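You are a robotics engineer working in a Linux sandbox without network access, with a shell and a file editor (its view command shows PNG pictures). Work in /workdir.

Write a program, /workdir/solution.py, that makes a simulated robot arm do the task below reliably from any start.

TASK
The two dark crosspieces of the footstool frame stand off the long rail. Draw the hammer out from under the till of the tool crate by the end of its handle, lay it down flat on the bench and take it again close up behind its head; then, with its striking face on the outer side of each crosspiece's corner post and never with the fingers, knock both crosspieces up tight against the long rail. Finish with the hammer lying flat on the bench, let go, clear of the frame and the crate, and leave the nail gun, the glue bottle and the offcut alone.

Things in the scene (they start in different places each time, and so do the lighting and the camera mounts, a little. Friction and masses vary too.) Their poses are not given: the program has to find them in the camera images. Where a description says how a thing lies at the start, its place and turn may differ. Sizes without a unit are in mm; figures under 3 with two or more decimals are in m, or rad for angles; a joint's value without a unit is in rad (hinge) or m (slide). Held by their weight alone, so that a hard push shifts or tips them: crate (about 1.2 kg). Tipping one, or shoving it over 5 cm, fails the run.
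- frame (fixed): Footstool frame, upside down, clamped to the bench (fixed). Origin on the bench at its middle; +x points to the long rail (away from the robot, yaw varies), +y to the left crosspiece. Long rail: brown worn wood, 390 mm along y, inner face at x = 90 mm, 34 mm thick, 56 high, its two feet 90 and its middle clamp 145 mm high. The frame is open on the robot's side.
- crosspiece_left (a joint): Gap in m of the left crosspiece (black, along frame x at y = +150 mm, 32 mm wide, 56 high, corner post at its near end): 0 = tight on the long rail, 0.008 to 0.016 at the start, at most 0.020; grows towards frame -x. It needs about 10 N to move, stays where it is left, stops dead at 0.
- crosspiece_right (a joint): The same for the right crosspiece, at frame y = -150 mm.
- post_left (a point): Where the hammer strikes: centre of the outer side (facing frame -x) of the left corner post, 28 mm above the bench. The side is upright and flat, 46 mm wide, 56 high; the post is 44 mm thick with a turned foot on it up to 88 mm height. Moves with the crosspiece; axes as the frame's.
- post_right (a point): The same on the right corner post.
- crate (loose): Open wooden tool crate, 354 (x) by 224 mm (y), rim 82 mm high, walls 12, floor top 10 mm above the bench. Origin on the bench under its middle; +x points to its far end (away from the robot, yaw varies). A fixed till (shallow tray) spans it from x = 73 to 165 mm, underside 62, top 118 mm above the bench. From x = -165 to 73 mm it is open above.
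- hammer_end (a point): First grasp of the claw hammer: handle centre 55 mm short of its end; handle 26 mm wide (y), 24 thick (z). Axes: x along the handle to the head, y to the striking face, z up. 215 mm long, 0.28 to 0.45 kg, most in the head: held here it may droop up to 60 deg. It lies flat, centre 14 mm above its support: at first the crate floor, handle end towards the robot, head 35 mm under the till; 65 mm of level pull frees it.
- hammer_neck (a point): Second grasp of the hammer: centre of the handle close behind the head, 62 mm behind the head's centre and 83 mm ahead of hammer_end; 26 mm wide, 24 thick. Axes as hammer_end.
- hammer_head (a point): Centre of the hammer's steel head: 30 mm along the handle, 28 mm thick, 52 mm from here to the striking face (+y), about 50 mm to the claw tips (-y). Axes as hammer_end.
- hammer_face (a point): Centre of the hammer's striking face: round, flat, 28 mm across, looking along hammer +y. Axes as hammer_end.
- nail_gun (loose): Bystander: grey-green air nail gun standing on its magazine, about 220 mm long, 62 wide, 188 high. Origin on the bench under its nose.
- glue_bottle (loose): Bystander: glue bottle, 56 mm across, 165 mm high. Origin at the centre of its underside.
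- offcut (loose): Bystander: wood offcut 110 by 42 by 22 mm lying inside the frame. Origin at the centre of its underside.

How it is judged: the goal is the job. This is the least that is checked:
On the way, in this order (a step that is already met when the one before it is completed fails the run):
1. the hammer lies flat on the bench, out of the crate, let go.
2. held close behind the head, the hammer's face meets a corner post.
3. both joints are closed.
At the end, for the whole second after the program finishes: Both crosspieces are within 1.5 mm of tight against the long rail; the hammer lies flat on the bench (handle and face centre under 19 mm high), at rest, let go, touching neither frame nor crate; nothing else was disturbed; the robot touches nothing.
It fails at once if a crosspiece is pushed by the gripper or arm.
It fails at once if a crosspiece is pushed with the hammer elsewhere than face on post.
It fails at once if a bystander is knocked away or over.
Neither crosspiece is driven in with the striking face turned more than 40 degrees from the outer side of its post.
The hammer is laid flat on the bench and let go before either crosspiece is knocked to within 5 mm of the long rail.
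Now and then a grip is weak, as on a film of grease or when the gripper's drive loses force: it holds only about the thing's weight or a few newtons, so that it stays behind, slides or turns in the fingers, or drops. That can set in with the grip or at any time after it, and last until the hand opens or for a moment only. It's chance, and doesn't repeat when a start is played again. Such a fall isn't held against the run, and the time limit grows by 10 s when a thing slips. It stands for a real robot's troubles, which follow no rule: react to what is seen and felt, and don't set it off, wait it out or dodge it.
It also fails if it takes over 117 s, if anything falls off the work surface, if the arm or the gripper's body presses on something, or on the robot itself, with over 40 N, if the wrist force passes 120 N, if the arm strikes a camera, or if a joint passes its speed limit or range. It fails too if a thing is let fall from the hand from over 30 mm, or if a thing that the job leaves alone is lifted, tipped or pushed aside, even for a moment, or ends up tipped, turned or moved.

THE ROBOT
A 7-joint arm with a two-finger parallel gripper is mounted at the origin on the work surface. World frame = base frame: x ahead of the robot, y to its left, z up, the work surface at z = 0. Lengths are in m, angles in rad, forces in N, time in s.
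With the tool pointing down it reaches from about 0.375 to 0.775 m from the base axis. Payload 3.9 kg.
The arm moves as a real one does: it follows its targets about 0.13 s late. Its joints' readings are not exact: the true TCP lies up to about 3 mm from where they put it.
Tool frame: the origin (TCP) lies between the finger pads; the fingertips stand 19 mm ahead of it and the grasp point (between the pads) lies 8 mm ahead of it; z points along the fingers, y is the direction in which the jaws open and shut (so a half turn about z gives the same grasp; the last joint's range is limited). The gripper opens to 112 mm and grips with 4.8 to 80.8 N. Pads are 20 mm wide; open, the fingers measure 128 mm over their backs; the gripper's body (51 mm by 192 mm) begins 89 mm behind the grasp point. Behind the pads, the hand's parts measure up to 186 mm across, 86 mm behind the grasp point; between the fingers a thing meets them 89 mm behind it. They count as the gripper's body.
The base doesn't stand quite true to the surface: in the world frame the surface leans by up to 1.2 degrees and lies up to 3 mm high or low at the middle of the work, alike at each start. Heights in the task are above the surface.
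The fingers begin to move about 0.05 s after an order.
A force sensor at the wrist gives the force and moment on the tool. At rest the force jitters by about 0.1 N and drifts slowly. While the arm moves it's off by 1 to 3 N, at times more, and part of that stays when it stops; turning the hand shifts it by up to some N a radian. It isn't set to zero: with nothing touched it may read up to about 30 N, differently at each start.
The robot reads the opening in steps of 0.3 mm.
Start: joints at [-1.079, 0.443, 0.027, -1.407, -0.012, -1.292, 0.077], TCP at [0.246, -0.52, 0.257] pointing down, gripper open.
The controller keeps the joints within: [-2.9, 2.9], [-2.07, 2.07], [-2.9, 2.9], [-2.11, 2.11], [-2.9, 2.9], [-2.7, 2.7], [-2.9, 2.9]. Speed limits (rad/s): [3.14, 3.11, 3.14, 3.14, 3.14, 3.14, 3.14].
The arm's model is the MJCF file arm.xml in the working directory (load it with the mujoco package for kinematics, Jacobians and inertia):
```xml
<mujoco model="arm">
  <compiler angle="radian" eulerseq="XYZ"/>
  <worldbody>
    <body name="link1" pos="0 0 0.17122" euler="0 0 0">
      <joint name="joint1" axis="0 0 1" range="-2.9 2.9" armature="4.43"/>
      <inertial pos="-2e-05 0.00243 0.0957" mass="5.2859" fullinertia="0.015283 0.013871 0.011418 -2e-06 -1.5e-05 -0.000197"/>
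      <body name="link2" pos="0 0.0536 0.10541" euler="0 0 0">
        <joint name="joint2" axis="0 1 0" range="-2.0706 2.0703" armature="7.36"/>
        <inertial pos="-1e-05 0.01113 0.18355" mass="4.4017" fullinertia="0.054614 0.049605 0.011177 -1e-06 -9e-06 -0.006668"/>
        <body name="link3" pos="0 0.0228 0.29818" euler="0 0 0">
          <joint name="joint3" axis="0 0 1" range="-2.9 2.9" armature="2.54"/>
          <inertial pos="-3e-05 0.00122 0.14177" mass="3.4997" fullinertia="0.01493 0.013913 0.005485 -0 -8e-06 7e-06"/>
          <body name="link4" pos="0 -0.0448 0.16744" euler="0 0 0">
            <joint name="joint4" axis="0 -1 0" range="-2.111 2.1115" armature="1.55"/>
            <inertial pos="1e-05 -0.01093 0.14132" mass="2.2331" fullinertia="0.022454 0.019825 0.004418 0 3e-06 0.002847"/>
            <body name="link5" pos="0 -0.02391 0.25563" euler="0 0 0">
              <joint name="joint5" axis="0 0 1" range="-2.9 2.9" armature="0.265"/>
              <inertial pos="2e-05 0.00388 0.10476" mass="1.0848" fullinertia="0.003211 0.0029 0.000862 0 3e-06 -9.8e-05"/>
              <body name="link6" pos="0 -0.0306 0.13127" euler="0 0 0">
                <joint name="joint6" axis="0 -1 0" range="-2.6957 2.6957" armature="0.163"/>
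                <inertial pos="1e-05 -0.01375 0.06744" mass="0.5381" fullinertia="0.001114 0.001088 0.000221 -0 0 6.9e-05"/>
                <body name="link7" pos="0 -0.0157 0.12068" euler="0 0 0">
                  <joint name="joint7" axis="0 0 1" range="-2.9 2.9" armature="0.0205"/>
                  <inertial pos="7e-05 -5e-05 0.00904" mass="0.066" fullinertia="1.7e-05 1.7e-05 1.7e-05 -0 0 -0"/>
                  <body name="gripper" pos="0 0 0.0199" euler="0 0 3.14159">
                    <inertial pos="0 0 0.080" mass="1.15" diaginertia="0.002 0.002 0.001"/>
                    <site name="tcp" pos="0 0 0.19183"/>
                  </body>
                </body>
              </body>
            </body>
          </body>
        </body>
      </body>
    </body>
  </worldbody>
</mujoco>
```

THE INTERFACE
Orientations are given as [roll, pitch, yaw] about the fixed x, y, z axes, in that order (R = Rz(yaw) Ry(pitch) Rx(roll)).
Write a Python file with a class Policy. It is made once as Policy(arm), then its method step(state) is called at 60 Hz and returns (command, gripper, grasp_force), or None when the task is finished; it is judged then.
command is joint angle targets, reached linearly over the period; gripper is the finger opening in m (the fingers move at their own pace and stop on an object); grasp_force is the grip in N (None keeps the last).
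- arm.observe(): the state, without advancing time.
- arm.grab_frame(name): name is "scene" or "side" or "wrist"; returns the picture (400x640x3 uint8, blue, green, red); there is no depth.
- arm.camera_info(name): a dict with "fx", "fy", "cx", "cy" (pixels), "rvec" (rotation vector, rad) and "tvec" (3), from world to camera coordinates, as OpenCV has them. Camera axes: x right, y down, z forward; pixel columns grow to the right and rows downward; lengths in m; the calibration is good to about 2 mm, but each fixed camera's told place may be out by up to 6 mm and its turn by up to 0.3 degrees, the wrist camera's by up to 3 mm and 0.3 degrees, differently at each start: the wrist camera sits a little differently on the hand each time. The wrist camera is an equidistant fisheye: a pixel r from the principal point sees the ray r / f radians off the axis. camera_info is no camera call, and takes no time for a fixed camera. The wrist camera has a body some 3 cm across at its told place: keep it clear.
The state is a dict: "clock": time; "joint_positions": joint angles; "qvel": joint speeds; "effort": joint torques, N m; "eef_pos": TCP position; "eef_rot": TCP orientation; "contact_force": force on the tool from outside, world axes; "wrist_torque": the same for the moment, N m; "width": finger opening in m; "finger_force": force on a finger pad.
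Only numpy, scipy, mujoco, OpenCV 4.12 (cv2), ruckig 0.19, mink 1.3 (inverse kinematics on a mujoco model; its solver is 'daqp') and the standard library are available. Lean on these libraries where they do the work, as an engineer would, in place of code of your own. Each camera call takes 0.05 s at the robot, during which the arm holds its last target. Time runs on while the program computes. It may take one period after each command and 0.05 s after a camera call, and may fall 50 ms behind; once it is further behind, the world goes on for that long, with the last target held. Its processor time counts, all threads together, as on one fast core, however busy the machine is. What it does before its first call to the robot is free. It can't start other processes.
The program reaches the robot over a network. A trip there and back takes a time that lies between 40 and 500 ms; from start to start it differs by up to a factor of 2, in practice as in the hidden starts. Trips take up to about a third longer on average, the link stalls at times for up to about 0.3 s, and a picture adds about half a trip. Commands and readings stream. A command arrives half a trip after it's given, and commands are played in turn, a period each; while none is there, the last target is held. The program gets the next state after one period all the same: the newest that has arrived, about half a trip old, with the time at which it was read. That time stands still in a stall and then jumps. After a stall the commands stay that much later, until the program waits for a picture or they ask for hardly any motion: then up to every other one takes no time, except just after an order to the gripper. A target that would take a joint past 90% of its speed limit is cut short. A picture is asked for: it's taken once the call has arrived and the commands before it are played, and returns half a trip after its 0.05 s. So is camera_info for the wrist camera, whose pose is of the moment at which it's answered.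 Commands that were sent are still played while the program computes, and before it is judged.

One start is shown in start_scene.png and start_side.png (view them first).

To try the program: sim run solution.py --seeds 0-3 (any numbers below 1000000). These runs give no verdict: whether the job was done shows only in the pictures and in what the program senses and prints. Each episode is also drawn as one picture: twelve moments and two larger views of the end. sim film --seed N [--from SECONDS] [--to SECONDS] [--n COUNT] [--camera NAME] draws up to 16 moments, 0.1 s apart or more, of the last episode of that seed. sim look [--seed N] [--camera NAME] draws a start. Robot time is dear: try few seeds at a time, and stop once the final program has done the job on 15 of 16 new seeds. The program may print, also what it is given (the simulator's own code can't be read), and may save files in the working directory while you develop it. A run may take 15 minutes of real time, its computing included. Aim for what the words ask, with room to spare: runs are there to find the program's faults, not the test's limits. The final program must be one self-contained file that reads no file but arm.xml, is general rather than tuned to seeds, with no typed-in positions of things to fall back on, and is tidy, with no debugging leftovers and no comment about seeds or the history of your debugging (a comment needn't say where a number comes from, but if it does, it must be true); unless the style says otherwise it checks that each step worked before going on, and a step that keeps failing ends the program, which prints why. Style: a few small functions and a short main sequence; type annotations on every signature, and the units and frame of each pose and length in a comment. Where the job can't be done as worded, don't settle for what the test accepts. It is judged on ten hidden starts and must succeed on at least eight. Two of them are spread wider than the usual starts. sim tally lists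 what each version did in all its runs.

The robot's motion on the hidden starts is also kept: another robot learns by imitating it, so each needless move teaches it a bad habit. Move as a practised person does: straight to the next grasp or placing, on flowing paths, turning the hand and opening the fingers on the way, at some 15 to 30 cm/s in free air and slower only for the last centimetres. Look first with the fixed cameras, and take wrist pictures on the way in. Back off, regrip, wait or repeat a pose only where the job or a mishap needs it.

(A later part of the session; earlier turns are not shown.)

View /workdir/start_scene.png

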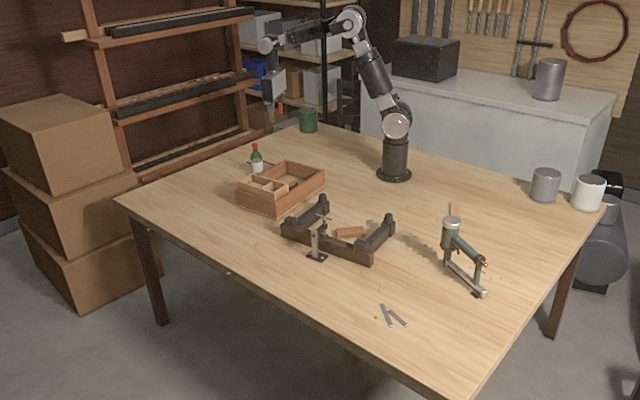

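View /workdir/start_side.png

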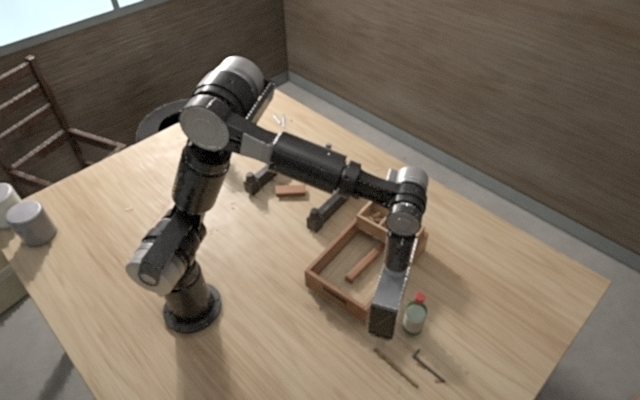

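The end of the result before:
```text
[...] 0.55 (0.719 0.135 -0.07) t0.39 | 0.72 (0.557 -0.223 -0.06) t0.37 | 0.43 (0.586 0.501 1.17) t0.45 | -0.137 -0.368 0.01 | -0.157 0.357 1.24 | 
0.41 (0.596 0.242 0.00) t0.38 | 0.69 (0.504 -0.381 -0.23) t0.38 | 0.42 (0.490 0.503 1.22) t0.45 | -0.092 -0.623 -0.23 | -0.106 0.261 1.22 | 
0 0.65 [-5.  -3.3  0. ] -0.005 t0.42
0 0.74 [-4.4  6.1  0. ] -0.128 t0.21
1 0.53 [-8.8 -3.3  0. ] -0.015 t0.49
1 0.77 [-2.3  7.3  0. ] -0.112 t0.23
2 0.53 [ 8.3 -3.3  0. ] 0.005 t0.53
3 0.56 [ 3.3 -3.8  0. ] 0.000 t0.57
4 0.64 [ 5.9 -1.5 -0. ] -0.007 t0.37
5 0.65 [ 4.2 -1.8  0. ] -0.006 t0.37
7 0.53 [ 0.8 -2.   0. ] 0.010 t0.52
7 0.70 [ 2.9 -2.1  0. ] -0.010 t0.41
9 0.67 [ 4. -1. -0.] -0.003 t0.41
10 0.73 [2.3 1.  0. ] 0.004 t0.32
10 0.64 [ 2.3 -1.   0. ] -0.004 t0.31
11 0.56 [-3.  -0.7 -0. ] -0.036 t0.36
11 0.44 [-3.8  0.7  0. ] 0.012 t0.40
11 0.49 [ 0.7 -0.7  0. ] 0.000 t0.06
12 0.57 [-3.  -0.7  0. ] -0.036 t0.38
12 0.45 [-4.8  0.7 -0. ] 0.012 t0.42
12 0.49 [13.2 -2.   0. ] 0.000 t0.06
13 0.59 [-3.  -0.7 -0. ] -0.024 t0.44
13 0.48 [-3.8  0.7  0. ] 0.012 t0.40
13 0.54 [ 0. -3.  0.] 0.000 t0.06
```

```bash
cd /workdir; cat > solution.py <<'E'
"""Draw the hammer out of the crate, take it again behind its head and knock both crosspieces tight.

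Units are m, rad, N and s unless a comment says mm. A Pose is a 4x4 matrix, in the bench frame unless
a comment says otherwise: that is the world frame, levelled so that the bench top is z = 0.
Hand frame: origin at the grasp point, x towards the wrist camera, z up along the fingers.
Hammer frame: origin at the centre of the head, x along the handle to the head, y to the face.
"""
from __future__ import annotations

import itertools
from collections import deque
from collections.abc import Generator, Iterable
from dataclasses import dataclass
from typing import Any

import cv2
import mink
import mujoco
import numpy as np
from scipy.spatial.transform import Rotation

Array = np.ndarray
Pose = np.ndarray
Colour = tuple[float, float, float]  # how red, how grey and how dark, 0 to 1, next to the bench
Shape = list[tuple[Array, Colour]]  # boxes: 8 corners (m, the thing's own frame) and a colour
Command = tuple[Array, float, float]  # joint targets (rad), finger opening (m), grip (N)
type Steps[T] = Generator[Command, None, T]


class Mishap(Exception):
    """A step went wrong and can be tried again."""


class GiveUp(Exception):
    """The job cannot go on."""


# ---------------------------------------------------------------- geometry

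def pose(x: float = 0, y: float = 0, z: float = 0, yaw: float = 0, pitch: float = 0, roll: float = 0) -> Pose:
    """Pose from a position (m) and fixed-axis angles (rad), in the parent's frame."""
    matrix = np.eye(4)
    matrix[:3, :3] = Rotation.from_euler("xyz", (roll, pitch, yaw)).as_matrix()
    matrix[:3, 3] = x, y, z
    return matrix


def apply(matrix: Pose, points: Array) -> Array:
    """Points (m) from the pose's own frame into its parent's."""
    return points @ matrix[:3, :3].T + matrix[:3, 3]


def heading(matrix: Pose) -> float:
    return float(np.arctan2(matrix[1, 0], matrix[0, 0]))


def slope(matrix: Pose) -> float:
    """Angle (rad) by which the pose's x axis points down."""
    return float(-np.arcsin(np.clip(matrix[2, 0], -1, 1)))


def side_up(hammer: Pose) -> float:
    """+1 for a hammer lying as it does at the start, -1 for one turned over."""
    return float(np.sign(hammer[2, 2]))


def moved(matrix: Pose, shift: Iterable[float] = (0, 0, 0), turn: float = 0) -> Pose:
    """The pose turned (rad) about the vertical through its origin and shifted (m, bench axes)."""
    result = pose(yaw=turn) @ matrix
    result[:3, 3] = matrix[:3, 3] + shift
    return result


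def at_height(matrix: Pose, z: float) -> Pose:
    return moved(matrix, (0, 0, z - matrix[2, 3]))


def coordinates(hand: Pose) -> Array:
    """x, y, z (m), yaw, pitch (rad) of a hand pose, with the yaw kept in the last joint's range."""
    bearing = np.arctan2(hand[1, 3], hand[0, 3])
    twist = (heading(hand) - bearing + np.pi) % (2 * np.pi) - np.pi
    return np.array([*hand[:3, 3], bearing + np.clip(twist, -2.7, 2.7), slope(hand)])


def shape(*boxes: tuple[float, float, float, float, float, float, Colour]) -> Shape:
    """Shape from boxes given as x, y and z ranges (mm, the thing's own frame) and a colour."""
    return [(np.array(list(itertools.product(b[0:2], b[2:4], b[4:6]))) / 1000, b[6]) for b in boxes]


def corners(parts: Shape) -> Array:
    return np.array([box for box, _ in parts])


def crosspiece(y: float) -> Shape:
    """A crosspiece at y (mm, footstool frame), standing 12 mm off the rail."""
    return shape((-85, 78, y - 16, y + 16, 0, 56, (0, 0, .7)), (-129, -85, y - 22, y + 22, 0, 56, (0, 0, .4)),
                 (-85, 78, y - 16, y + 16, 56, 56, GREY), (-129, -85, y - 22, y + 22, 56, 56, BLACK),
                 (-121, -93, y - 14, y + 14, 56, 80, (0, .3, 1)), (-118, -96, y - 11, y + 11, 88, 88, GREY))


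def fingers(width: float) -> Shape:
    """The two fingers (hand frame) at an opening (m)."""
    half = 500 * width
    return shape((-12, 12, half, half + 10, -11, 20, DARK), (-12, 12, -half - 10, -half, -11, 20, DARK),
                 (-14, 14, half, half + 22, 20, 86, DARK), (-14, 14, -half - 22, -half, 20, 86, DARK))


WOOD, STEEL, DARK, GREY, BLACK = (1, 0, 0), (0, 1, 0), (0, 0, 1), (0, .75, .75), (0, .5, 1)
FRAME = shape((90, 124, -195, 195, 0, 56, DARK), (90, 124, -168, -132, 56, 90, BLACK),
              (90, 124, 132, 168, 56, 90, BLACK)) + crosspiece(150) + crosspiece(-150)
CRATE = shape((-177, 177, -112, -100, 0, 82, WOOD), (-177, -165, -100, 100, 10, 82, WOOD),
              (165, 177, -100, 100, 10, 82, WOOD), (-177, 177, 100, 112, 10, 82, WOOD),
              (73, 165, -100, 100, 82, 118, (.3, 0, 0)))
TILL = shape((73, 177, -112, 112, 62, 118, WOOD))
HAMMER = shape((-200, -53, -12, 12, -11, 11, WOOD), (-53, -15, -10, 10, -8, 8, WOOD),
               (-15, 15, -14, 14, -14, 14, STEEL), (-10, 10, 14, 30, -4, 4, STEEL), (-14, 14, 30, 52, -6, 6, STEEL),
               (-5, 7, -34, -14, -8, 8, STEEL), (-12, 1, -43, -34, -8, 8, STEEL), (-18, -8, -52, -43, -8, 8, STEEL))
NAIL_GUN = shape((-22, 22, -22, 22, 80, 170, GREY), (-22, 22, -22, 22, 178, 188, STEEL), (-9, 9, -9, 9, 0, 80, DARK),
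                 (22, 160, -10, 10, 116, 142, GREY), (10, 190, -9, 9, 10, 38, GREY), (145, 160, -5, 5, 38, 116, GREY))
HAND_BODY = shape((-26, 26, -96, 96, 86, 200, DARK), (26, 95, -20, 20, 160, 200, DARK))  # gripper and camera

BENCH = pose(z=.0055, pitch=.0060, roll=.0075)  # in the world frame; measured by touching the bench
TCP = pose(z=.008, roll=np.pi)  # in the hand frame

END, NECK = .145, .062  # m from the head's centre back to the two grasps
FACE = .052  # m from the head's centre to the striking face
LYING = .014  # m from a support up to the axis of the hammer lying on it
ABOVE_AXIS = .002  # m from the handle's axis up to the grasp point, to keep the fingertips off the support
FLOOR = .010  # m, height of the crate's floor
OPENING = (-.165, .073)  # m, crate x: the stretch that is open above
POST_X, POST_Y, POST_Z = -.129, .150, .028  # m, footstool frame: outer side of the left post in FRAME
STAND_OFF = .032  # m between the face and the post before a blow
LOOK_Z, CARRY_Z = .19, .26  # m, hand heights; a hammer hanging from CARRY_Z still clears the crate's rim
ROOM = .035  # m kept free of the things that are not to be touched
OPEN, HANDLE = .056, .0255  # m, finger openings
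FIRM, LIGHT = 80., 20.  # N of grip
SEATED = 20.  # N of recoil: about twice what a crosspiece takes to slide
FAST, SLOW = .28, .08  # m/s
RATE = 60  # Hz


@dataclass
class Scene:
    """Poses (bench frame) of the things around the hammer."""
    crate: Pose
    frame: Pose
    nail_gun: Pose

    def in_crate(self, hammer: Pose) -> bool:
        head = (np.linalg.inv(self.crate) @ hammer)[:2, 3]  # m, crate frame
        return bool(np.all(np.abs(head) < (.177, .112)))

    def support(self, hammer: Pose) -> float:
        """Height (m) of what is under the hammer's head."""
        return FLOOR if self.in_crate(hammer) else 0.

    def clearance(self, bodies: list[tuple[Shape, Pose]], with_frame: bool = True) -> float:
        """Least distance (m) from the bodies to the crate, the nail gun and, if asked, the frame."""
        points = np.vstack([apply(where, surface(parts)) for parts, where in bodies])
        things = [(CRATE, self.crate), (NAIL_GUN, self.nail_gun)] + [(FRAME, self.frame)] * with_frame
        least = np.inf
        for parts, where in things:
            local, boxes = apply(np.linalg.inv(where), points)[:, None], corners(parts)
            outside = local - np.clip(local, boxes[:, 0], boxes[:, 7])
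            least = min(least, np.sqrt((outside ** 2).sum(axis=2).min()))
        return float(least)


def surface(parts: Shape) -> Array:
    """Points (m, the shape's frame) at most 40 mm apart, all over a shape."""
    grids = [np.meshgrid(*(np.linspace(a, b, 2 + int((b - a) / .04)) for a, b in zip(box[0], box[7])))
             for box, _ in parts]
    return np.vstack([np.reshape(grid, (3, -1)).T for grid in grids])


# ---------------------------------------------------------------- vision

class View:
    """A picture, sorted into red, grey and dark, with the camera that took it."""

    def __init__(self, image: Array, lens: dict[str, Any], camera: Pose, fisheye: bool) -> None:
        self.lens, self.camera, self.fisheye = lens, camera, fisheye
        blue, green, red = cv2.split(cv2.log(cv2.GaussianBlur(image, (3, 3), 0).astype(np.float32) + 8))
        bench = np.s_[20:220:4, 80:560:4] if fisheye else np.s_[170:320:4, 200:520:4]  # pixels, mostly bench
        cues = ((red - green, .03, .09), (blue - red, .08, .15), (-red, .5, .35))  # log ratio, onset, span
        layers = [np.clip((cue - np.median(cue[bench]) - onset) / span, 0, 1) for cue, onset, span in cues]
        self.layers = cv2.merge(layers + [np.ones_like(red)])  # the last layer is 0 where the view is blocked
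        if fisheye:
            self.layers[275:] = 0  # the gripper's body

    def project(self, points: Array) -> Array:
        """Pixels of points (m, bench frame)."""
        x, y, z = np.moveaxis(apply(np.linalg.inv(self.camera), points), -1, 0)
        radius = np.hypot(x, y) + 1e-9
        scale = np.arctan2(radius, z) / radius if self.fisheye else 1 / z
        return np.stack([self.lens["cx"] + self.lens["fx"] * scale * x,
                         self.lens["cy"] + self.lens["fy"] * scale * y], axis=-1)

    def cover(self, parts: Shape, where: Pose) -> None:
        """Ignore what a shape hides."""
        for box in self.project(apply(where, corners(parts))):
            cv2.fillConvexPoly(self.layers, cv2.convexHull(np.int32(box)), (0, 0, 0, 0))


@dataclass
class Fit:
    where: Pose
    score: float  # 1 if the visible outline matches fully
    evidence: float  # the score weighted by the outline's size, to choose between poses


def camera_pose(info: dict[str, Any]) -> Pose:
    world = np.eye(4)  # in the camera's frame
    world[:3, :3], world[:3, 3] = cv2.Rodrigues(np.asarray(info["rvec"]))[0], info["tvec"]
    return np.linalg.inv(world @ BENCH)


def match(view: View, parts: Shape, guess: Pose, reach: float, cell: float) -> Fit:
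    """Slide a shape's outline up to reach (m) over a level plane, in steps of cell (m)."""
    boxes = apply(guess, corners(parts))
    plane = pose(*guess[:2, 3], boxes[..., 2].mean(), heading(guess))
    boxes, eye = apply(np.linalg.inv(plane), boxes), apply(np.linalg.inv(plane), view.camera[:3, 3])
    cast = (eye[:2] + (boxes[..., :2] - eye[:2]) * eye[2] / (eye[2] - boxes[..., 2:])) / cell  # cells, on the plane
    blur = max(2., 6 * np.linalg.norm(eye) / view.lens["fx"] / cell)  # cells: the width of the outline
    low = np.floor(cast.min(axis=(0, 1)) - 2.5 * blur)
    size = np.ceil(cast.max(axis=(0, 1)) + 2.5 * blur - low).astype(int)
    sketch = np.zeros((3 * size[1], 3 * size[0], 3), np.float32)
    for box, (_, colour) in zip(cast, parts):
        cv2.fillConvexPoly(sketch, cv2.convexHull(np.int32(np.round(3 * (box - low) + 1))), colour)
    sketch = cv2.resize(sketch, size, interpolation=cv2.INTER_AREA)
    outline = sketch - cv2.GaussianBlur(sketch, (0, 0), blur)
    ideal = (outline * sketch).sum(axis=2)

    margin = int(np.ceil(reach / cell))
    x, y = np.meshgrid(*((np.arange(-margin, n + margin) + start) * cell for n, start in zip(size, low)))
    pixels = view.project(apply(plane, np.dstack([x, y, 0 * x]))).astype(np.float32)
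    plan = cv2.remap(view.layers, pixels, None, cv2.INTER_LINEAR)
    visible = cv2.matchTemplate(plan[..., 3].copy(), ideal, cv2.TM_CCORR)
    scores = cv2.matchTemplate(plan[..., :3].copy(), outline, cv2.TM_CCORR) / (.85 * visible + .15 * ideal.sum())
    _, score, _, place = cv2.minMaxLoc(scores)
    shift = plane[:3, :2] @ (np.array(place) - margin) * cell
    return Fit(moved(guess, shift), score, score * cell * np.sqrt(ideal.sum()))


def locate(view: View, parts: Shape, guess: Pose, reach: float, turn: float, cell: float) -> Fit:
    """Best fit within reach (m) and turn (rad) of a guess, refined from cells of cell (m) to a third of that."""
    step = min(cell / .08, turn)
    for _ in range(4):
        count = int(np.ceil(turn / step)) if turn else 0
        fits = [match(view, parts, moved(guess, turn=k * step), reach, cell) for k in range(-count, count + 1)]
        best = max(fits, key=lambda fit: fit.evidence)
        guess, reach, turn, step, cell = best.where, 2 * cell, step / 2, step / 2, cell / 1.45
    return best


def require(fit: Fit, least: float, name: str) -> Pose:
    if fit.score < least:
        raise GiveUp(f"cannot see the {name} (match {fit.score:.2f})")
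    return fit.where


# ---------------------------------------------------------------- motion

class Robot:
    """The arm, driven in hand poses. Methods that take time are generators of commands."""

    def __init__(self, arm: Any) -> None:
        model = mujoco.MjModel.from_xml_path("arm.xml")
        self.reach = mink.FrameTask("tcp", "site", 1., .5, lm_damping=.1)
        self.elbow_up = mink.PostureTask(model, np.array([0, 0, .007, 0, .007, 0, 0]))
        self.elbow_up.set_target(np.zeros(7))
        self.limits = [mink.ConfigurationLimit(model, min_distance_from_limits=.04),
                       mink.VelocityLimit(model, {f"joint{i}": 2.3 for i in range(1, 8)})]
        self.arm, self.state = arm, arm.observe()
        self.joints = mink.Configuration(model, self.state["joint_positions"])
        self.lens = arm.camera_info("wrist")
        self.mount = np.linalg.inv(self.hand()) @ camera_pose(self.lens)  # wrist camera in the hand frame
        self.target = coordinates(self.hand())
        self.opening, self.force = OPEN, FIRM
        self.held: Pose | None = None  # the hammer in the hand frame, while it is gripped
        self.last_seen = np.eye(4)  # where the hammer was last seen or felt

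    def hand(self) -> Pose:
        """The hand as the joints' readings put it."""
        roll, pitch, yaw = self.state["eef_rot"]
        return np.linalg.inv(BENCH) @ pose(*self.state["eef_pos"], yaw, pitch, roll) @ np.linalg.inv(TCP)

    def aim(self) -> Pose:
        """The hand as last commanded."""
        return pose(*self.target)

    def command(self) -> Command:
        self.reach.set_target(mink.SE3.from_matrix(BENCH @ self.aim() @ TCP))
        speeds = mink.solve_ik(self.joints, [self.reach, self.elbow_up], 1 / RATE, "daqp", 1e-4, limits=self.limits)
        self.joints.integrate_inplace(speeds, 1 / RATE)
        return self.joints.q, self.opening, self.force

    def pause(self, seconds: float) -> Steps[None]:
        for _ in range(round(seconds * RATE)):
            yield self.command()

    def trouble(self, unloaded: Array, most: float) -> str | None:
        """What is felt to be wrong, given the force reading at rest and the most to be expected (N)."""
        if self.held is not None:
            if self.state["width"] < HANDLE - .008:
                self.held = None
                return "the hammer slipped out of the fingers"
            self.last_seen = self.hand() @ self.held
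        if np.linalg.norm(self.state["contact_force"] - unloaded) > most:
            return "the hand met something"
        return None

    def move(self, *legs: tuple[Pose, float], ramp: float = .45, most: float = 45.) -> Steps[None]:
        """Flow through (hand pose, m/s) legs, rounded over ramp (s); brake if the force passes most (N)."""
        path = [self.target]
        for hand, speed in legs:
            goal = coordinates(hand)
            change = goal - path[-1]
            seconds = max(np.linalg.norm(change[:3]) / speed, np.abs(change[3:]).max() / 1.2)
            path.extend(np.linspace(path[-1], goal, 2 + int(seconds * RATE))[1:])
        weights = np.hanning(round(ramp * RATE) + 2)[1:-1]
        window = deque([self.target] * len(weights), maxlen=len(weights))
        ahead, unloaded, problem = deque(path), self.state["contact_force"], None
        while ahead or np.any(window[0] != window[-1]):
            problem = problem or self.trouble(unloaded, most)
            if problem:
                ahead.clear()
            window.append(ahead.popleft() if ahead else window[-1])
            self.target = np.average(window, axis=0, weights=weights)
            yield self.command()
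        if problem:
            raise Mishap(problem)

    def look(self) -> Steps[View]:
        """A wrist picture, once the arm has caught up with its target."""
        yield from self.pause(.2)
        image = self.arm.grab_frame("wrist")
        self.state = self.arm.observe()
        view = View(image, self.lens, self.hand() @ self.mount, fisheye=True)
        view.cover(fingers(self.state["width"]), self.hand())
        return view

    def grip_is_firm(self) -> bool:
        return self.state["finger_force"] > FIRM / 2 and abs(self.state["width"] - HANDLE) < .004

    def grasp(self, hammer: Pose, back: float) -> Steps[None]:
        """Close on the handle, back (m) behind the head's centre."""
        self.opening, self.force = 0., FIRM
        for _ in range(2 * RATE):
            yield self.command()
            if self.grip_is_firm():
                self.held = pose(z=-ABOVE_AXIS, pitch=slope(hammer)) @ pose(x=back, roll=np.pi * (side_up(hammer) < 0))
                return
        raise Mishap("no firm grip on the handle")

    def release(self) -> Steps[None]:
        self.opening, self.held = OPEN, None
        yield from self.pause(.15)


# ---------------------------------------------------------------- planning

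def grasp_pose(hammer: Pose, back: float) -> Pose:
    """The hand, upright, on the handle back (m) behind the head's centre."""
    x, y, z = apply(hammer, np.array([-back, 0, 0]))
    return pose(x, y, z + ABOVE_AXIS, heading(hammer))


def sweep(start: Pose, goal: Pose, held: Pose, count: int) -> list[tuple[Shape, Pose]]:
    """Hand and hammer (held: hand frame) at count places on the way from one hand pose to another."""
    hands = [pose(*c) for c in np.linspace(coordinates(start), coordinates(goal), count + 1)[1:]]
    return [body for hand in hands for body in ((HAND_BODY, hand), (HAMMER, hand @ held))]


def roomiest(options: Iterable[tuple[Pose, float]], wanted: float, least: float, name: str) -> Pose:
    """Of (pose, clearance) options, the first with the wanted clearance (m), or else the one with the most."""
    tried = []
    for option, room in options:
        if room >= wanted:
            return option
        tried.append((option, room))
    option, room = max(tried, key=lambda pair: pair[1])
    if room < least:
        raise GiveUp(f"no room to {name}")
    return option


def ready_pose(scene: Scene, x: float, y: float, z: float, side: float) -> Pose:
    """The hammer with its head at x, y, z (m, footstool frame) and its face towards the rail."""
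    return scene.frame @ pose(x, y, z, -side * np.pi / 2, roll=np.pi * (side < 0))


def resting_place(scene: Scene, near: Pose, side: float, back: float) -> Pose:
    """A free place for the hammer before the frame, close to near and in easy reach; held back (m) behind its head."""
    def cost(place: Pose) -> float:
        cramped = max(0., .41 - np.linalg.norm(grasp_pose(place, NECK)[:2, 3]))  # m too close to the base
        return np.linalg.norm((place - near)[:2, 3]) + 3 * cramped

    lane = POST_X - STAND_OFF - FACE - .008
    places = [ready_pose(scene, lane - x, y, LYING, side) for x in (0, .03, .06) for y in np.arange(-.2, .21, .025)]
    options = ((place, scene.clearance([(HAMMER, place), (HAND_BODY, grasp_pose(place, back)),
                                        (HAND_BODY, grasp_pose(place, NECK))])) for place in sorted(places, key=cost))
    return roomiest(options, ROOM, .015, "lay the hammer down")


def striking_stance(scene: Scene, hand: Pose, held: Pose, y: float) -> Pose:
    """The hammer standing off the post at y (m, footstool frame): square to it where there is room,
    else with its handle raised or swung aside as little as will do."""
    side = side_up(held)

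    def option(swing: float, lift: float) -> tuple[Pose, float]:
        square = ready_pose(scene, POST_X - STAND_OFF - FACE, y, POST_Z + .002, side)
        hammer = square @ pose(y=FACE) @ pose(yaw=swing) @ pose(y=-FACE, pitch=side * lift)
        hammer = moved(hammer, -.014 * abs(np.sin(swing)) * scene.frame[:3, 0])  # the face's rim leads
        stance = hammer @ np.linalg.inv(held)
        deepest = moved(stance, (STAND_OFF + .016) * scene.frame[:3, 0])
        bodies = sweep(hand, stance, held, 5) + sweep(stance, deepest, held, 2)
        return hammer, scene.clearance(bodies, with_frame=False)

    angles = sorted(itertools.product((0, .12, .24, .36, -.18), (0, .2, .4, .6, .8)), key=lambda a: 2 * abs(a[0]) + a[1])
    return roomiest(itertools.starmap(option, angles), ROOM, .012, "swing the hammer")


def pull_needed(scene: Scene, hammer: Pose) -> Array:
    """The level shift (m, bench axes) that brings a hammer in the crate clear of the till."""
    xs = apply(np.linalg.inv(scene.crate) @ hammer, corners(HAMMER))[..., 0]  # m, crate frame
    to_middle = (xs.min() + xs.max() - sum(OPENING)) / 2
    return -max(0., min(to_middle, xs.max() - OPENING[1] + .015)) * scene.crate[:3, 0]


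def lies_ready(scene: Scene, hammer: Pose) -> bool:
    """Whether the hammer lies flat and free before the frame, its face towards the rail."""
    local = np.linalg.inv(scene.frame) @ hammer
    placed = -.35 < local[0, 3] < POST_X - FACE - .02 and abs(local[1, 3]) < .25 and local[0, 1] > .96
    room = scene.clearance([(HAMMER, hammer), (HAND_BODY, grasp_pose(hammer, NECK))])
    return placed and abs(slope(hammer)) < .1 and not scene.in_crate(hammer) and room > .01


# ---------------------------------------------------------------- the steps of the job

def survey(robot: Robot) -> Scene:
    """Search the arm's working area for the crate and the frame, and beside the frame for the nail gun."""
    lens = robot.arm.camera_info("scene")
    view = View(robot.arm.grab_frame("scene"), lens, camera_pose(lens), fisheye=False)
    middle = pose(x=.575)  # of the arm's reach
    crate = require(locate(view, CRATE, middle, .55, .9, .012), .3, "crate")
    frame = require(locate(view, FRAME, middle, .4, .9, .012), .12, "frame")
    nail_gun = require(locate(view, NAIL_GUN, frame @ pose(y=.42), .27, np.pi, .012), .1, "nail gun")
    return Scene(crate, frame, nail_gun)


def look_into_crate(robot: Robot, scene: Scene) -> Steps[Pose]:
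    """Go over the crate, correct its pose and return the hammer's."""
    yield from robot.move((scene.crate @ pose(x=-.085, z=LOOK_Z), FAST))
    view = yield from robot.look()
    scene.crate = require(locate(view, CRATE, scene.crate, .035, .05, .006), .3, "crate")
    view.cover(TILL, scene.crate)
    under_till = scene.crate @ pose(x=OPENING[1] + .035, z=FLOOR + LYING)
    return require(locate(view, HAMMER, under_till, .055, .35, .004), .3, "hammer")


def held_offset(robot: Robot, view: View) -> Array | None:
    """How far (m, hand frame) the head is seen from where the grasp put it, or None if it is not near there."""
    expected = robot.hand() @ robot.held
    fit = locate(view, HAMMER, expected, .03, 0, .003)
    return robot.hand()[:3, :3].T @ (fit.where - expected)[:3, 3] if fit.score > .4 else None


def take(robot: Robot, hammer: Pose, back: float) -> Steps[None]:
    """Come down on the handle, back (m) behind the head's centre, and grip it."""
    robot.last_seen, grasp = hammer, grasp_pose(hammer, back)
    over = min(.08, robot.aim()[2, 3] - grasp[2, 3] - .01)  # m: from here on straight down
    yield from robot.move((moved(grasp, (0, 0, over)), FAST), (moved(grasp, (0, 0, .015)), .2), (grasp, SLOW))
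    yield from robot.grasp(hammer, back)


def lay_down(robot: Robot, place: Pose, back: float, level: bool = True) -> Steps[None]:
    """Lay the hammer at place and let go. One that hangs is stood on its head and swung down about it."""
    down = moved(grasp_pose(place, back), (0, 0, .001))
    if level:
        legs = [(moved(down, (0, 0, .015)), .2)]
    else:
        legs = [(moved(grasp_pose(place @ pose(pitch=side_up(place) * angle), back), (0, 0, .012 * angle)), .15)
                for angle in np.linspace(1.5, .1, 8)]
    for command in robot.move(*legs, (down, SLOW), most=80.):
        if robot.aim()[2, 3] < down[2, 3] + (.003 if level else back):
            robot.force = LIGHT  # lets the hammer settle flat in the fingers
        yield command
    yield from robot.pause(.1)
    yield from robot.release()


def draw_from_till(robot: Robot, scene: Scene, hammer: Pose) -> Steps[None]:
    """Raise the hammer off the crate's floor, pull it level from under the till and see that it came."""
    pull = pull_needed(scene, hammer)
    if np.linalg.norm(pull) < .002:
        return
    raised = moved(robot.aim(), (0, 0, .010))
    yield from robot.move((raised, .05), (moved(raised, pull), .15), ramp=.3)
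    offset = held_offset(robot, (yield from robot.look()))
    if abs(slope(hammer)) < .1 and (offset is None or offset[0] > .009 or not robot.grip_is_firm()):
        yield from robot.move((moved(robot.aim(), (0, 0, -.008)), SLOW))
        raise Mishap("the hammer did not follow the pull")


def bring_to_bench(robot: Robot, scene: Scene, hammer: Pose) -> Steps[Pose]:
    """Take the hammer by the end of its handle, lay it before the frame and return where."""
    grasps = ((pose(x=back), scene.clearance([(fingers(OPEN) + HAND_BODY, grasp_pose(hammer, back))]))
              for back in (END, END - .03, END + .025, NECK + .025, NECK))
    back = roomiest(grasps, .008, .001, "grasp the hammer")[0, 3]
    yield from take(robot, hammer, back)
    if scene.in_crate(hammer):
        yield from draw_from_till(robot, scene, hammer)
    side, middle = side_up(hammer), scene.frame @ pose(x=POST_X, y=-.03 * side_up(hammer))
    over = at_height(grasp_pose(resting_place(scene, middle, side, back), back), LOOK_Z)
    top = at_height(robot.aim(), CARRY_Z)
    halfway = at_height(pose(*(coordinates(top) + coordinates(over)) / 2), CARRY_Z)
    yield from robot.move((top, .25), (halfway, FAST), (over, FAST))

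    view = yield from robot.look()
    offset = held_offset(robot, view)
    frame = require(locate(view, FRAME, scene.frame, .035, .04, .006), .2, "frame")
    scene.nail_gun = moved(scene.nail_gun, (frame - scene.frame)[:3, 3])  # it shares the fixed camera's error
    scene.frame = frame
    place = resting_place(scene, middle, side, back)
    level = offset is not None and abs(offset[0]) < .012 and abs(slope(hammer)) < .1
    yield from lay_down(robot, place, back, level)
    return place


def blow(robot: Robot, stance: Pose, stroke: Array) -> Steps[float]:
    """Strike from a hand pose through a stroke (m, bench axes) and come back; return the recoil (N)."""
    def swing() -> Steps[None]:
        yield from robot.move((moved(stance, stroke), .18), ramp=.15, most=90.)
        yield from robot.pause(.15)
        yield from robot.move((stance, .18), ramp=.2, most=90.)
        for _ in range(2 * RATE):  # the readings come late
            if reached and (robot.hand() - stance)[:3, 3] @ along < STAND_OFF / 2:
                break
            yield robot.command()

    along = stroke / np.linalg.norm(stroke)
    unloaded, recoil, reached = robot.state["contact_force"], {}, False
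    for command in swing():
        recoil[robot.state["clock"]] = (unloaded - robot.state["contact_force"]) @ along
        reached |= (robot.hand() - stance)[:3, 3] @ along > STAND_OFF / 2
        yield command
    return float(np.median(sorted(recoil.values())[-5:]))


def knock_tight(robot: Robot, scene: Scene, y: float) -> Steps[None]:
    """Strike the post at y (m, footstool frame), deeper each time, until it is felt to stop dead."""
    along = scene.frame[:3, 0]
    hammer = striking_stance(scene, robot.aim(), robot.held, y)
    stance = hammer @ np.linalg.inv(robot.held)
    lifted = at_height(robot.aim(), max(robot.aim()[2, 3], POST_Z))
    yield from robot.move((lifted, SLOW), (stance, .25))

    view = yield from robot.look()
    offset = held_offset(robot, view)
    if offset is None or abs(offset[0]) > .015 or not robot.grip_is_firm():
        raise Mishap("the hammer has shifted in the fingers")
    expected = scene.frame @ pose(y=y)
    post = require(locate(view, crosspiece(0), expected, .025, 0, .003), .2, "post")
    error = (post - expected)[:3, 3] - stance[:3, :2] @ offset[:2]  # m: post and head are seen by the same camera
    stance = moved(stance, error * (1, 1, 0) - (error @ along) * along)
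    if np.linalg.norm((stance - robot.aim())[:3, 3]) > .006:
        yield from robot.move((stance, SLOW), ramp=.2)
    for depth in (.022, .029, .036):  # m past first contact: the gap, and the arm's give
        recoil = yield from blow(robot, stance, (STAND_OFF + error @ along + depth) * along)
        if not robot.grip_is_firm():
            raise Mishap("the grip gave way under a blow")
        if recoil > SEATED:
            return
    raise Mishap("the crosspiece was not felt to stop")


def knock_posts(robot: Robot, scene: Scene, hammer: Pose, posts: list[float]) -> Steps[Pose]:
    """Take the hammer behind its head, knock the open posts (y in m, footstool frame), lay it down; return where."""
    yield from take(robot, hammer, NECK)
    try:
        for y in sorted(posts, key=lambda y: y * side_up(hammer)):
            yield from knock_tight(robot, scene, y)
            posts.remove(y)
    except Mishap as mishap:
        if robot.held is None:
            raise
        print(f"{mishap}: laying it down for a new grip")
    place = resting_place(scene, robot.aim() @ robot.held, side_up(hammer), NECK)
    yield from lay_down(robot, place, NECK)
    return place


def check_lying(robot: Robot, place: Pose) -> Steps[Pose]:
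    """Draw the open hand up over the hammer's neck and see that the hammer lies at place."""
    robot.last_seen = place
    yield from robot.move((moved(robot.aim(), (0, 0, .02)), .15), (at_height(grasp_pose(place, NECK), .07), .2))
    fit = locate((yield from robot.look()), HAMMER, place, .04, .15, .004)
    if fit.score < .5:
        raise Mishap("the hammer is not where it was laid")
    return fit.where


def best_lie(view: View, scene: Scene, guess: Pose, slopes: Iterable[float], reach: float, turn: float,
             cell: float) -> Fit:
    """Fit a hammer that rests either side up, at one of the slopes (rad); reach, turn and cell as for locate."""
    view.cover(TILL, scene.crate)
    lies = [pose(*guess[:2, 3], 0, heading(guess), pitch, roll) for pitch in slopes for roll in (0, np.pi)]
    lies = [at_height(lie, scene.support(guess) - apply(lie, corners(HAMMER))[..., 2].min()) for lie in lies]
    return max((locate(view, HAMMER, lie, reach, turn, cell) for lie in lies), key=lambda fit: fit.evidence)


def search(robot: Robot, scene: Scene) -> Steps[Pose]:
    """Find a lost hammer: from high over where it was last, over the crate or before the frame, then from close by."""
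    yield from robot.release()
    rise = [(at_height(robot.aim(), CARRY_Z), .2)]
    for around in (robot.last_seen, scene.crate, ready_pose(scene, -.25, 0, 0, 1)):
        yield from robot.move(*rise, (at_height(grasp_pose(around, END), CARRY_Z), FAST))
        rise = []
        below = at_height(robot.aim(), 0) @ pose(x=END)
        fit = best_lie((yield from robot.look()), scene, below, (0, .6), .24, np.pi, .009)
        if fit.score < .3:
            continue
        yield from robot.move((at_height(grasp_pose(fit.where, .12), CARRY_Z - .03), FAST))
        view = yield from robot.look()
        if scene.in_crate(fit.where):
            scene.crate = locate(view, CRATE, scene.crate, .03, .08, .006).where
        fit = best_lie(view, scene, fit.where, (0, *np.arange(.2, 1.15, .1), -.2, -.3, -.4), .03, .1, .004)
        if fit.score > .45:
            return fit.where
    raise GiveUp("the hammer is lost")


def job(robot: Robot) -> Steps[None]:
    scene = survey(robot)
    hammer = yield from look_into_crate(robot, scene)
    posts, mishaps = [-POST_Y, POST_Y], 0
    for _ in range(8):
        try:
            if hammer is None:
                hammer = yield from search(robot, scene)
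            if not lies_ready(scene, hammer):
                place = yield from bring_to_bench(robot, scene, hammer)
            elif posts:
                place = yield from knock_posts(robot, scene, hammer, posts)
            else:
                print("done: both crosspieces are tight and the hammer lies on the bench")
                return
            hammer = yield from check_lying(robot, place)
        except Mishap as mishap:
            print(f"{mishap}: looking for the hammer")
            hammer = None
    raise GiveUp("too many tries have failed")


class Policy:
    def __init__(self, arm: Any) -> None:
        cv2.setNumThreads(1)
        self.robot = Robot(arm)
        self.steps = job(self.robot)

    def step(self, state: dict[str, Any]) -> Command | None:
        self.robot.state = state
        try:
            return next(self.steps, None)
        except (GiveUp, Mishap) as reason:
            print(f"stopping: {reason}")
            return None
E
cat > dev/hook.py <<'E'

# ---- dev instrumentation
import pickle as _p, time as _t, os as _o
_R={'views':[],'fits':[],'log':[]}; _rb=[None]; _name=f"runs/{_t.time():.3f}_{_o.getpid()}.pkl"
def _now(): return _rb[0].state['clock'] if _rb[0] else 0
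_vi=View.__init__
def _v(s,image,lens,camera,fisheye):
    _vi(s,image,lens,camera,fisheye); s.i=len(_R['views']); _R['views'].append((image,lens,camera,fisheye,dict(_rb[0].state),_rb[0].aim()))
View.__init__=_v
_lo=locate
def locate(view,parts,guess,*a):
    t=_t.process_time();f=_lo(view,parts,guess,*a)
    n={id(HAMMER):'hammer',id(FRAME):'frame',id(CRATE):'crate',id(NAIL_GUN):'gun'}.get(id(parts),'post')
    X=np.linalg.inv(guess)@f.where
    if not _quiet[0]:
        _R['fits'].append((view.i,parts,f.where))
        print(f"{_now():5.1f} v{view.i} {n} {f.score:.2f} d=({X[0,3]*1e3:.1f},{X[1,3]*1e3:.1f},{heading(X):.3f}) at ({f.where[0,3]:.3f},{f.where[1,3]:.3f},{heading(f.where):.2f}) lag {np.linalg.norm((_rb[0].hand()-_rb[0].aim())[:3,3])*1e3:.1f} cpu {_t.process_time()-t:.2f}")
    return f
_quiet=[0];_bl=best_lie
def best_lie(view,*a):
    _quiet[0]=1;t=_t.process_time();f=_bl(view,*a);_quiet[0]=0;_R['fits'].append((view.i,HAMMER,f.where))
    print(f"{_now():5.1f} v{view.i} LIE {f.score:.2f} at {f.where[:3,3].round(3)} yaw {heading(f.where):.2f} slope {slope(f.where):.2f} side {side_up(f.where)} cpu {_t.process_time()-t:.2f}");return f
_b=blow
def blow(robot,stance,stroke):
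    n=len(_R['log']);r=yield from _b(robot,stance,stroke);a=stroke/np.linalg.norm(stroke);L=_R['log'][n:]
    print(f"{_now():5.1f} BLOW stroke {np.linalg.norm(stroke)*1e3:.1f} went {max((x[2]-stance)[:3,3]@a for x in L)*1e3:.1f} recoil {r:.1f} wmax {max(x[0]['width'] for x in L)*1e3:.1f}");return r
_ss=striking_stance
def striking_stance(scene,hand,held,y):
    t=_t.process_time();h=_ss(scene,hand,held,y);X=np.linalg.inv(scene.frame)@h
    print(f"      stance {y} yaw {heading(X):.2f} slope {slope(X):.2f} gun {(np.linalg.inv(scene.frame)@scene.nail_gun)[:2,3].round(3)} cpu {_t.process_time()-t:.2f}");return h
_P=Policy
class Policy(_P):
    def __init__(s,arm): super().__init__(arm); _rb[0]=s.robot; s.weak=0
    def step(s,st):
        c=super().step(st); r=s.robot
        _R['log'].append((st,r.target.copy(),r.hand(),r.force,r.held is not None))
        w=r.held is not None and r.force==FIRM and st['finger_force']<60
        if w!=s.weak: print(f"{st['clock']:5.1f} finger force {st['finger_force']:.1f} width {st['width']:.4f}"); s.weak=w
        if c is None: _p.dump(_R,open(_name,'wb')); print('saved',_name)
        return c if c is None else _fault(s,st,c)
def _fault(s,st,c): return c
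E
cat > dev/show.py <<'E'
import sys,pickle,cv2,numpy as np,itertools
sys.path.insert(0,'.')
from solution import *
def draw(v,parts,T,img,col=(0,255,0)):
    for c,_ in parts:
        c=apply(T,c)
        for i,j in itertools.combinations(range(8),2):
            if bin(i^j).count('1')==1: cv2.polylines(img,[np.int32(v.project(np.linspace(c[i],c[j],8))*16)],False,col,1,cv2.LINE_AA,4)
if __name__=='__main__':
  o=[]
  for f in sys.argv[1:]:
    f,_,sel=f.partition(':')
    R=pickle.load(open(f,'rb'))
    for i,x in enumerate(R['views']):
        if sel and str(i) not in sel.split(','): continue
        v=View(*x[:4]);img=x[0].copy()
        for k,p,T in R['fits']:
            if k==i: draw(v,p,T,img)
        img=cv2.addWeighted(img,.45,x[0],.55,0)
        cv2.putText(img,f"v{i} {x[4]['clock']:.1f}",(5,310),0,.6,(0,255,255),2);o.append(img[:320])
  while len(o)%3:o.append(o[0]*0)
  cv2.imwrite('m.png',np.vstack([np.hstack(o[i:i+3]) for i in range(0,len(o),3)]))
E
mkdir -p runs; cat solution.py dev/hook.py > dev/run.py; sim run dev/run.py --seeds 0-1
```

```text
seed 0: ran (30.63 s, 0.38 s of it while the program computed)
  peaks (forces smoothed over 0.04 s; joint_speed as a share of its limit): {'wrist_N': 28.82, 'joint_speed': 0.52}
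  printed:
      0.2 v0 crate 0.68 d=(10.7,-179.1,0.338) at (0.586,-0.179,0.34) lag 0.0 cpu 0.33
      0.2 v0 frame 0.38 d=(51.1,208.4,0.187) at (0.626,0.208,0.19) lag 0.0 cpu 0.27
      0.2 v0 gun 0.29 d=(2.7,-89.9,0.694) at (0.567,0.533,0.88) lag 0.0 cpu 0.39
      3.5 v1 crate 0.68 d=(-2.2,-6.0,-0.013) at (0.586,-0.185,0.32) lag 0.8 cpu 0.22
      3.5 v1 hammer 0.70 d=(1.2,11.9,-0.106) at (0.685,-0.139,0.22) lag 0.8 cpu 0.32
      7.5 v2 hammer 0.52 d=(6.0,0.0,-0.000) at (0.630,-0.158,0.22) lag 0.4 cpu 0.08
     11.2 v3 hammer 0.64 d=(5.0,1.0,0.000) at (0.425,0.088,-1.38) lag 1.4 cpu 0.08
     11.2 v3 frame 0.62 d=(0.0,-5.1,-0.005) at (0.627,0.203,0.18) lag 1.4 cpu 0.23
     14.7 v4 hammer 0.70 d=(-0.9,0.0,-0.006) at (0.423,0.090,-1.39) lag 0.8 cpu 0.19
          stance -0.15 yaw -1.57 slope -0.00 gun [0.001 0.33 ] cpu 0.02
     18.0 v5 hammer 0.57 d=(-1.4,0.0,-0.000) at (0.444,0.020,-1.39) lag 1.5 cpu 0.06
     18.0 v5 post 0.64 d=(0.0,1.9,0.000) at (0.654,0.058,0.18) lag 1.5 cpu 0.05
     19.4 BLOW stroke 54.0 went 45.1 recoil 18.7 wmax 25.5
     20.9 BLOW stroke 61.0 went 46.2 recoil 27.5 wmax 25.5
          stance 0.15 yaw -1.57 slope -0.00 gun [0.001 0.33 ] cpu 0.02
     23.3 v6 hammer 0.54 d=(-1.9,0.0,0.000) at (0.390,0.314,-1.39) lag 0.5 cpu 0.07
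     23.3 v6 post 0.56 d=(-2.0,3.0,0.000) at (0.597,0.353,0.18) lag 0.5 cpu 0.06
     24.9 BLOW stroke 52.0 went 45.6 recoil 11.2 wmax 25.5
     26.4 BLOW stroke 59.0 went 46.5 recoil 25.7 wmax 25.5
     29.1 v7 hammer 0.70 d=(-3.1,-0.0,0.006) at (0.377,0.338,-1.38) lag 0.2 cpu 0.16
    done: both crosspieces are tight and the hammer lies on the bench
    saved runs/1799218097.277_7025.pkl
seed 1: ran (33.11 s, 0.38 s of it while the program computed)
  peaks (forces smoothed over 0.04 s; joint_speed as a share of its limit): {'wrist_N': 33.98, 'joint_speed': 0.45}
  printed:
      0.2 v0 crate 0.64 d=(-106.9,-271.5,-0.112) at (0.468,-0.272,-0.11) lag 0.0 cpu 0.31
      0.2 v0 frame 0.50 d=(49.2,165.9,0.300) at (0.624,0.166,0.30) lag 0.0 cpu 0.30
      0.2 v0 gun 0.50 d=(18.9,-80.9,0.637) at (0.542,0.495,0.94) lag 0.0 cpu 0.47
      3.7 v1 crate 0.65 d=(-16.1,-15.0,-0.019) at (0.450,-0.285,-0.13) lag 0.6 cpu 0.15
      3.7 v1 hammer 0.76 d=(3.3,-12.4,0.019) at (0.559,-0.312,-0.11) lag 0.6 cpu 0.25
      7.9 v2 hammer 0.62 d=(4.0,1.4,0.000) at (0.499,-0.302,-0.11) lag 0.5 cpu 0.07
     12.0 v3 hammer 0.58 d=(3.0,1.6,0.000) at (0.437,0.026,-1.27) lag 0.6 cpu 0.07
     12.0 v3 frame 0.48 d=(-18.0,-6.9,-0.010) at (0.609,0.154,0.29) lag 0.6 cpu 0.23
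     15.7 v4 hammer 0.64 d=(0.0,4.0,0.013) at (0.422,0.020,-1.27) lag 0.5 cpu 0.18
          stance -0.15 yaw -1.57 slope -0.00 gun [0.016 0.339] cpu 0.02
     19.6 v5 hammer 0.50 d=(-0.5,0.4,0.000) at (0.447,-0.049,-1.28) lag 0.9 cpu 0.06
     19.6 v5 post 0.45 d=(0.6,1.4,0.000) at (0.652,0.012,0.29) lag 0.9 cpu 0.05
     21.2 BLOW stroke 54.1 went 44.3 recoil 21.7 wmax 25.8
          stance 0.15 yaw -1.57 slope -0.00 gun [0.016 0.339] cpu 0.02
     23.8 v6 hammer 0.49 d=(-1.4,0.6,-0.000) at (0.362,0.238,-1.28) lag 0.8 cpu 0.06
     23.8 v6 post 0.42 d=(-7.1,3.0,0.000) at (0.558,0.299,0.29) lag 0.8 cpu 0.04
     25.3 BLOW stroke 46.3 went 39.9 recoil 9.9 wmax 25.5
     26.9 BLOW stroke 53.3 went 42.8 recoil 19.7 wmax 25.8
     28.6 BLOW stroke 60.3 went 43.2 recoil 32.4 wmax 25.8
     31.5 v7 hammer 0.57 d=(0.5,1.2,-0.019) at (0.348,0.258,-1.30) lag 0.5 cpu 0.15
    done: both crosspieces are tight and the hammer lies on the bench
    saved runs/1799218097.286_7026.pkl
seed 0 drawn, picture: /workdir/pics/film_20_0.png
seed 1 drawn, picture: /workdir/pics/film_20_1.png
2 run
```

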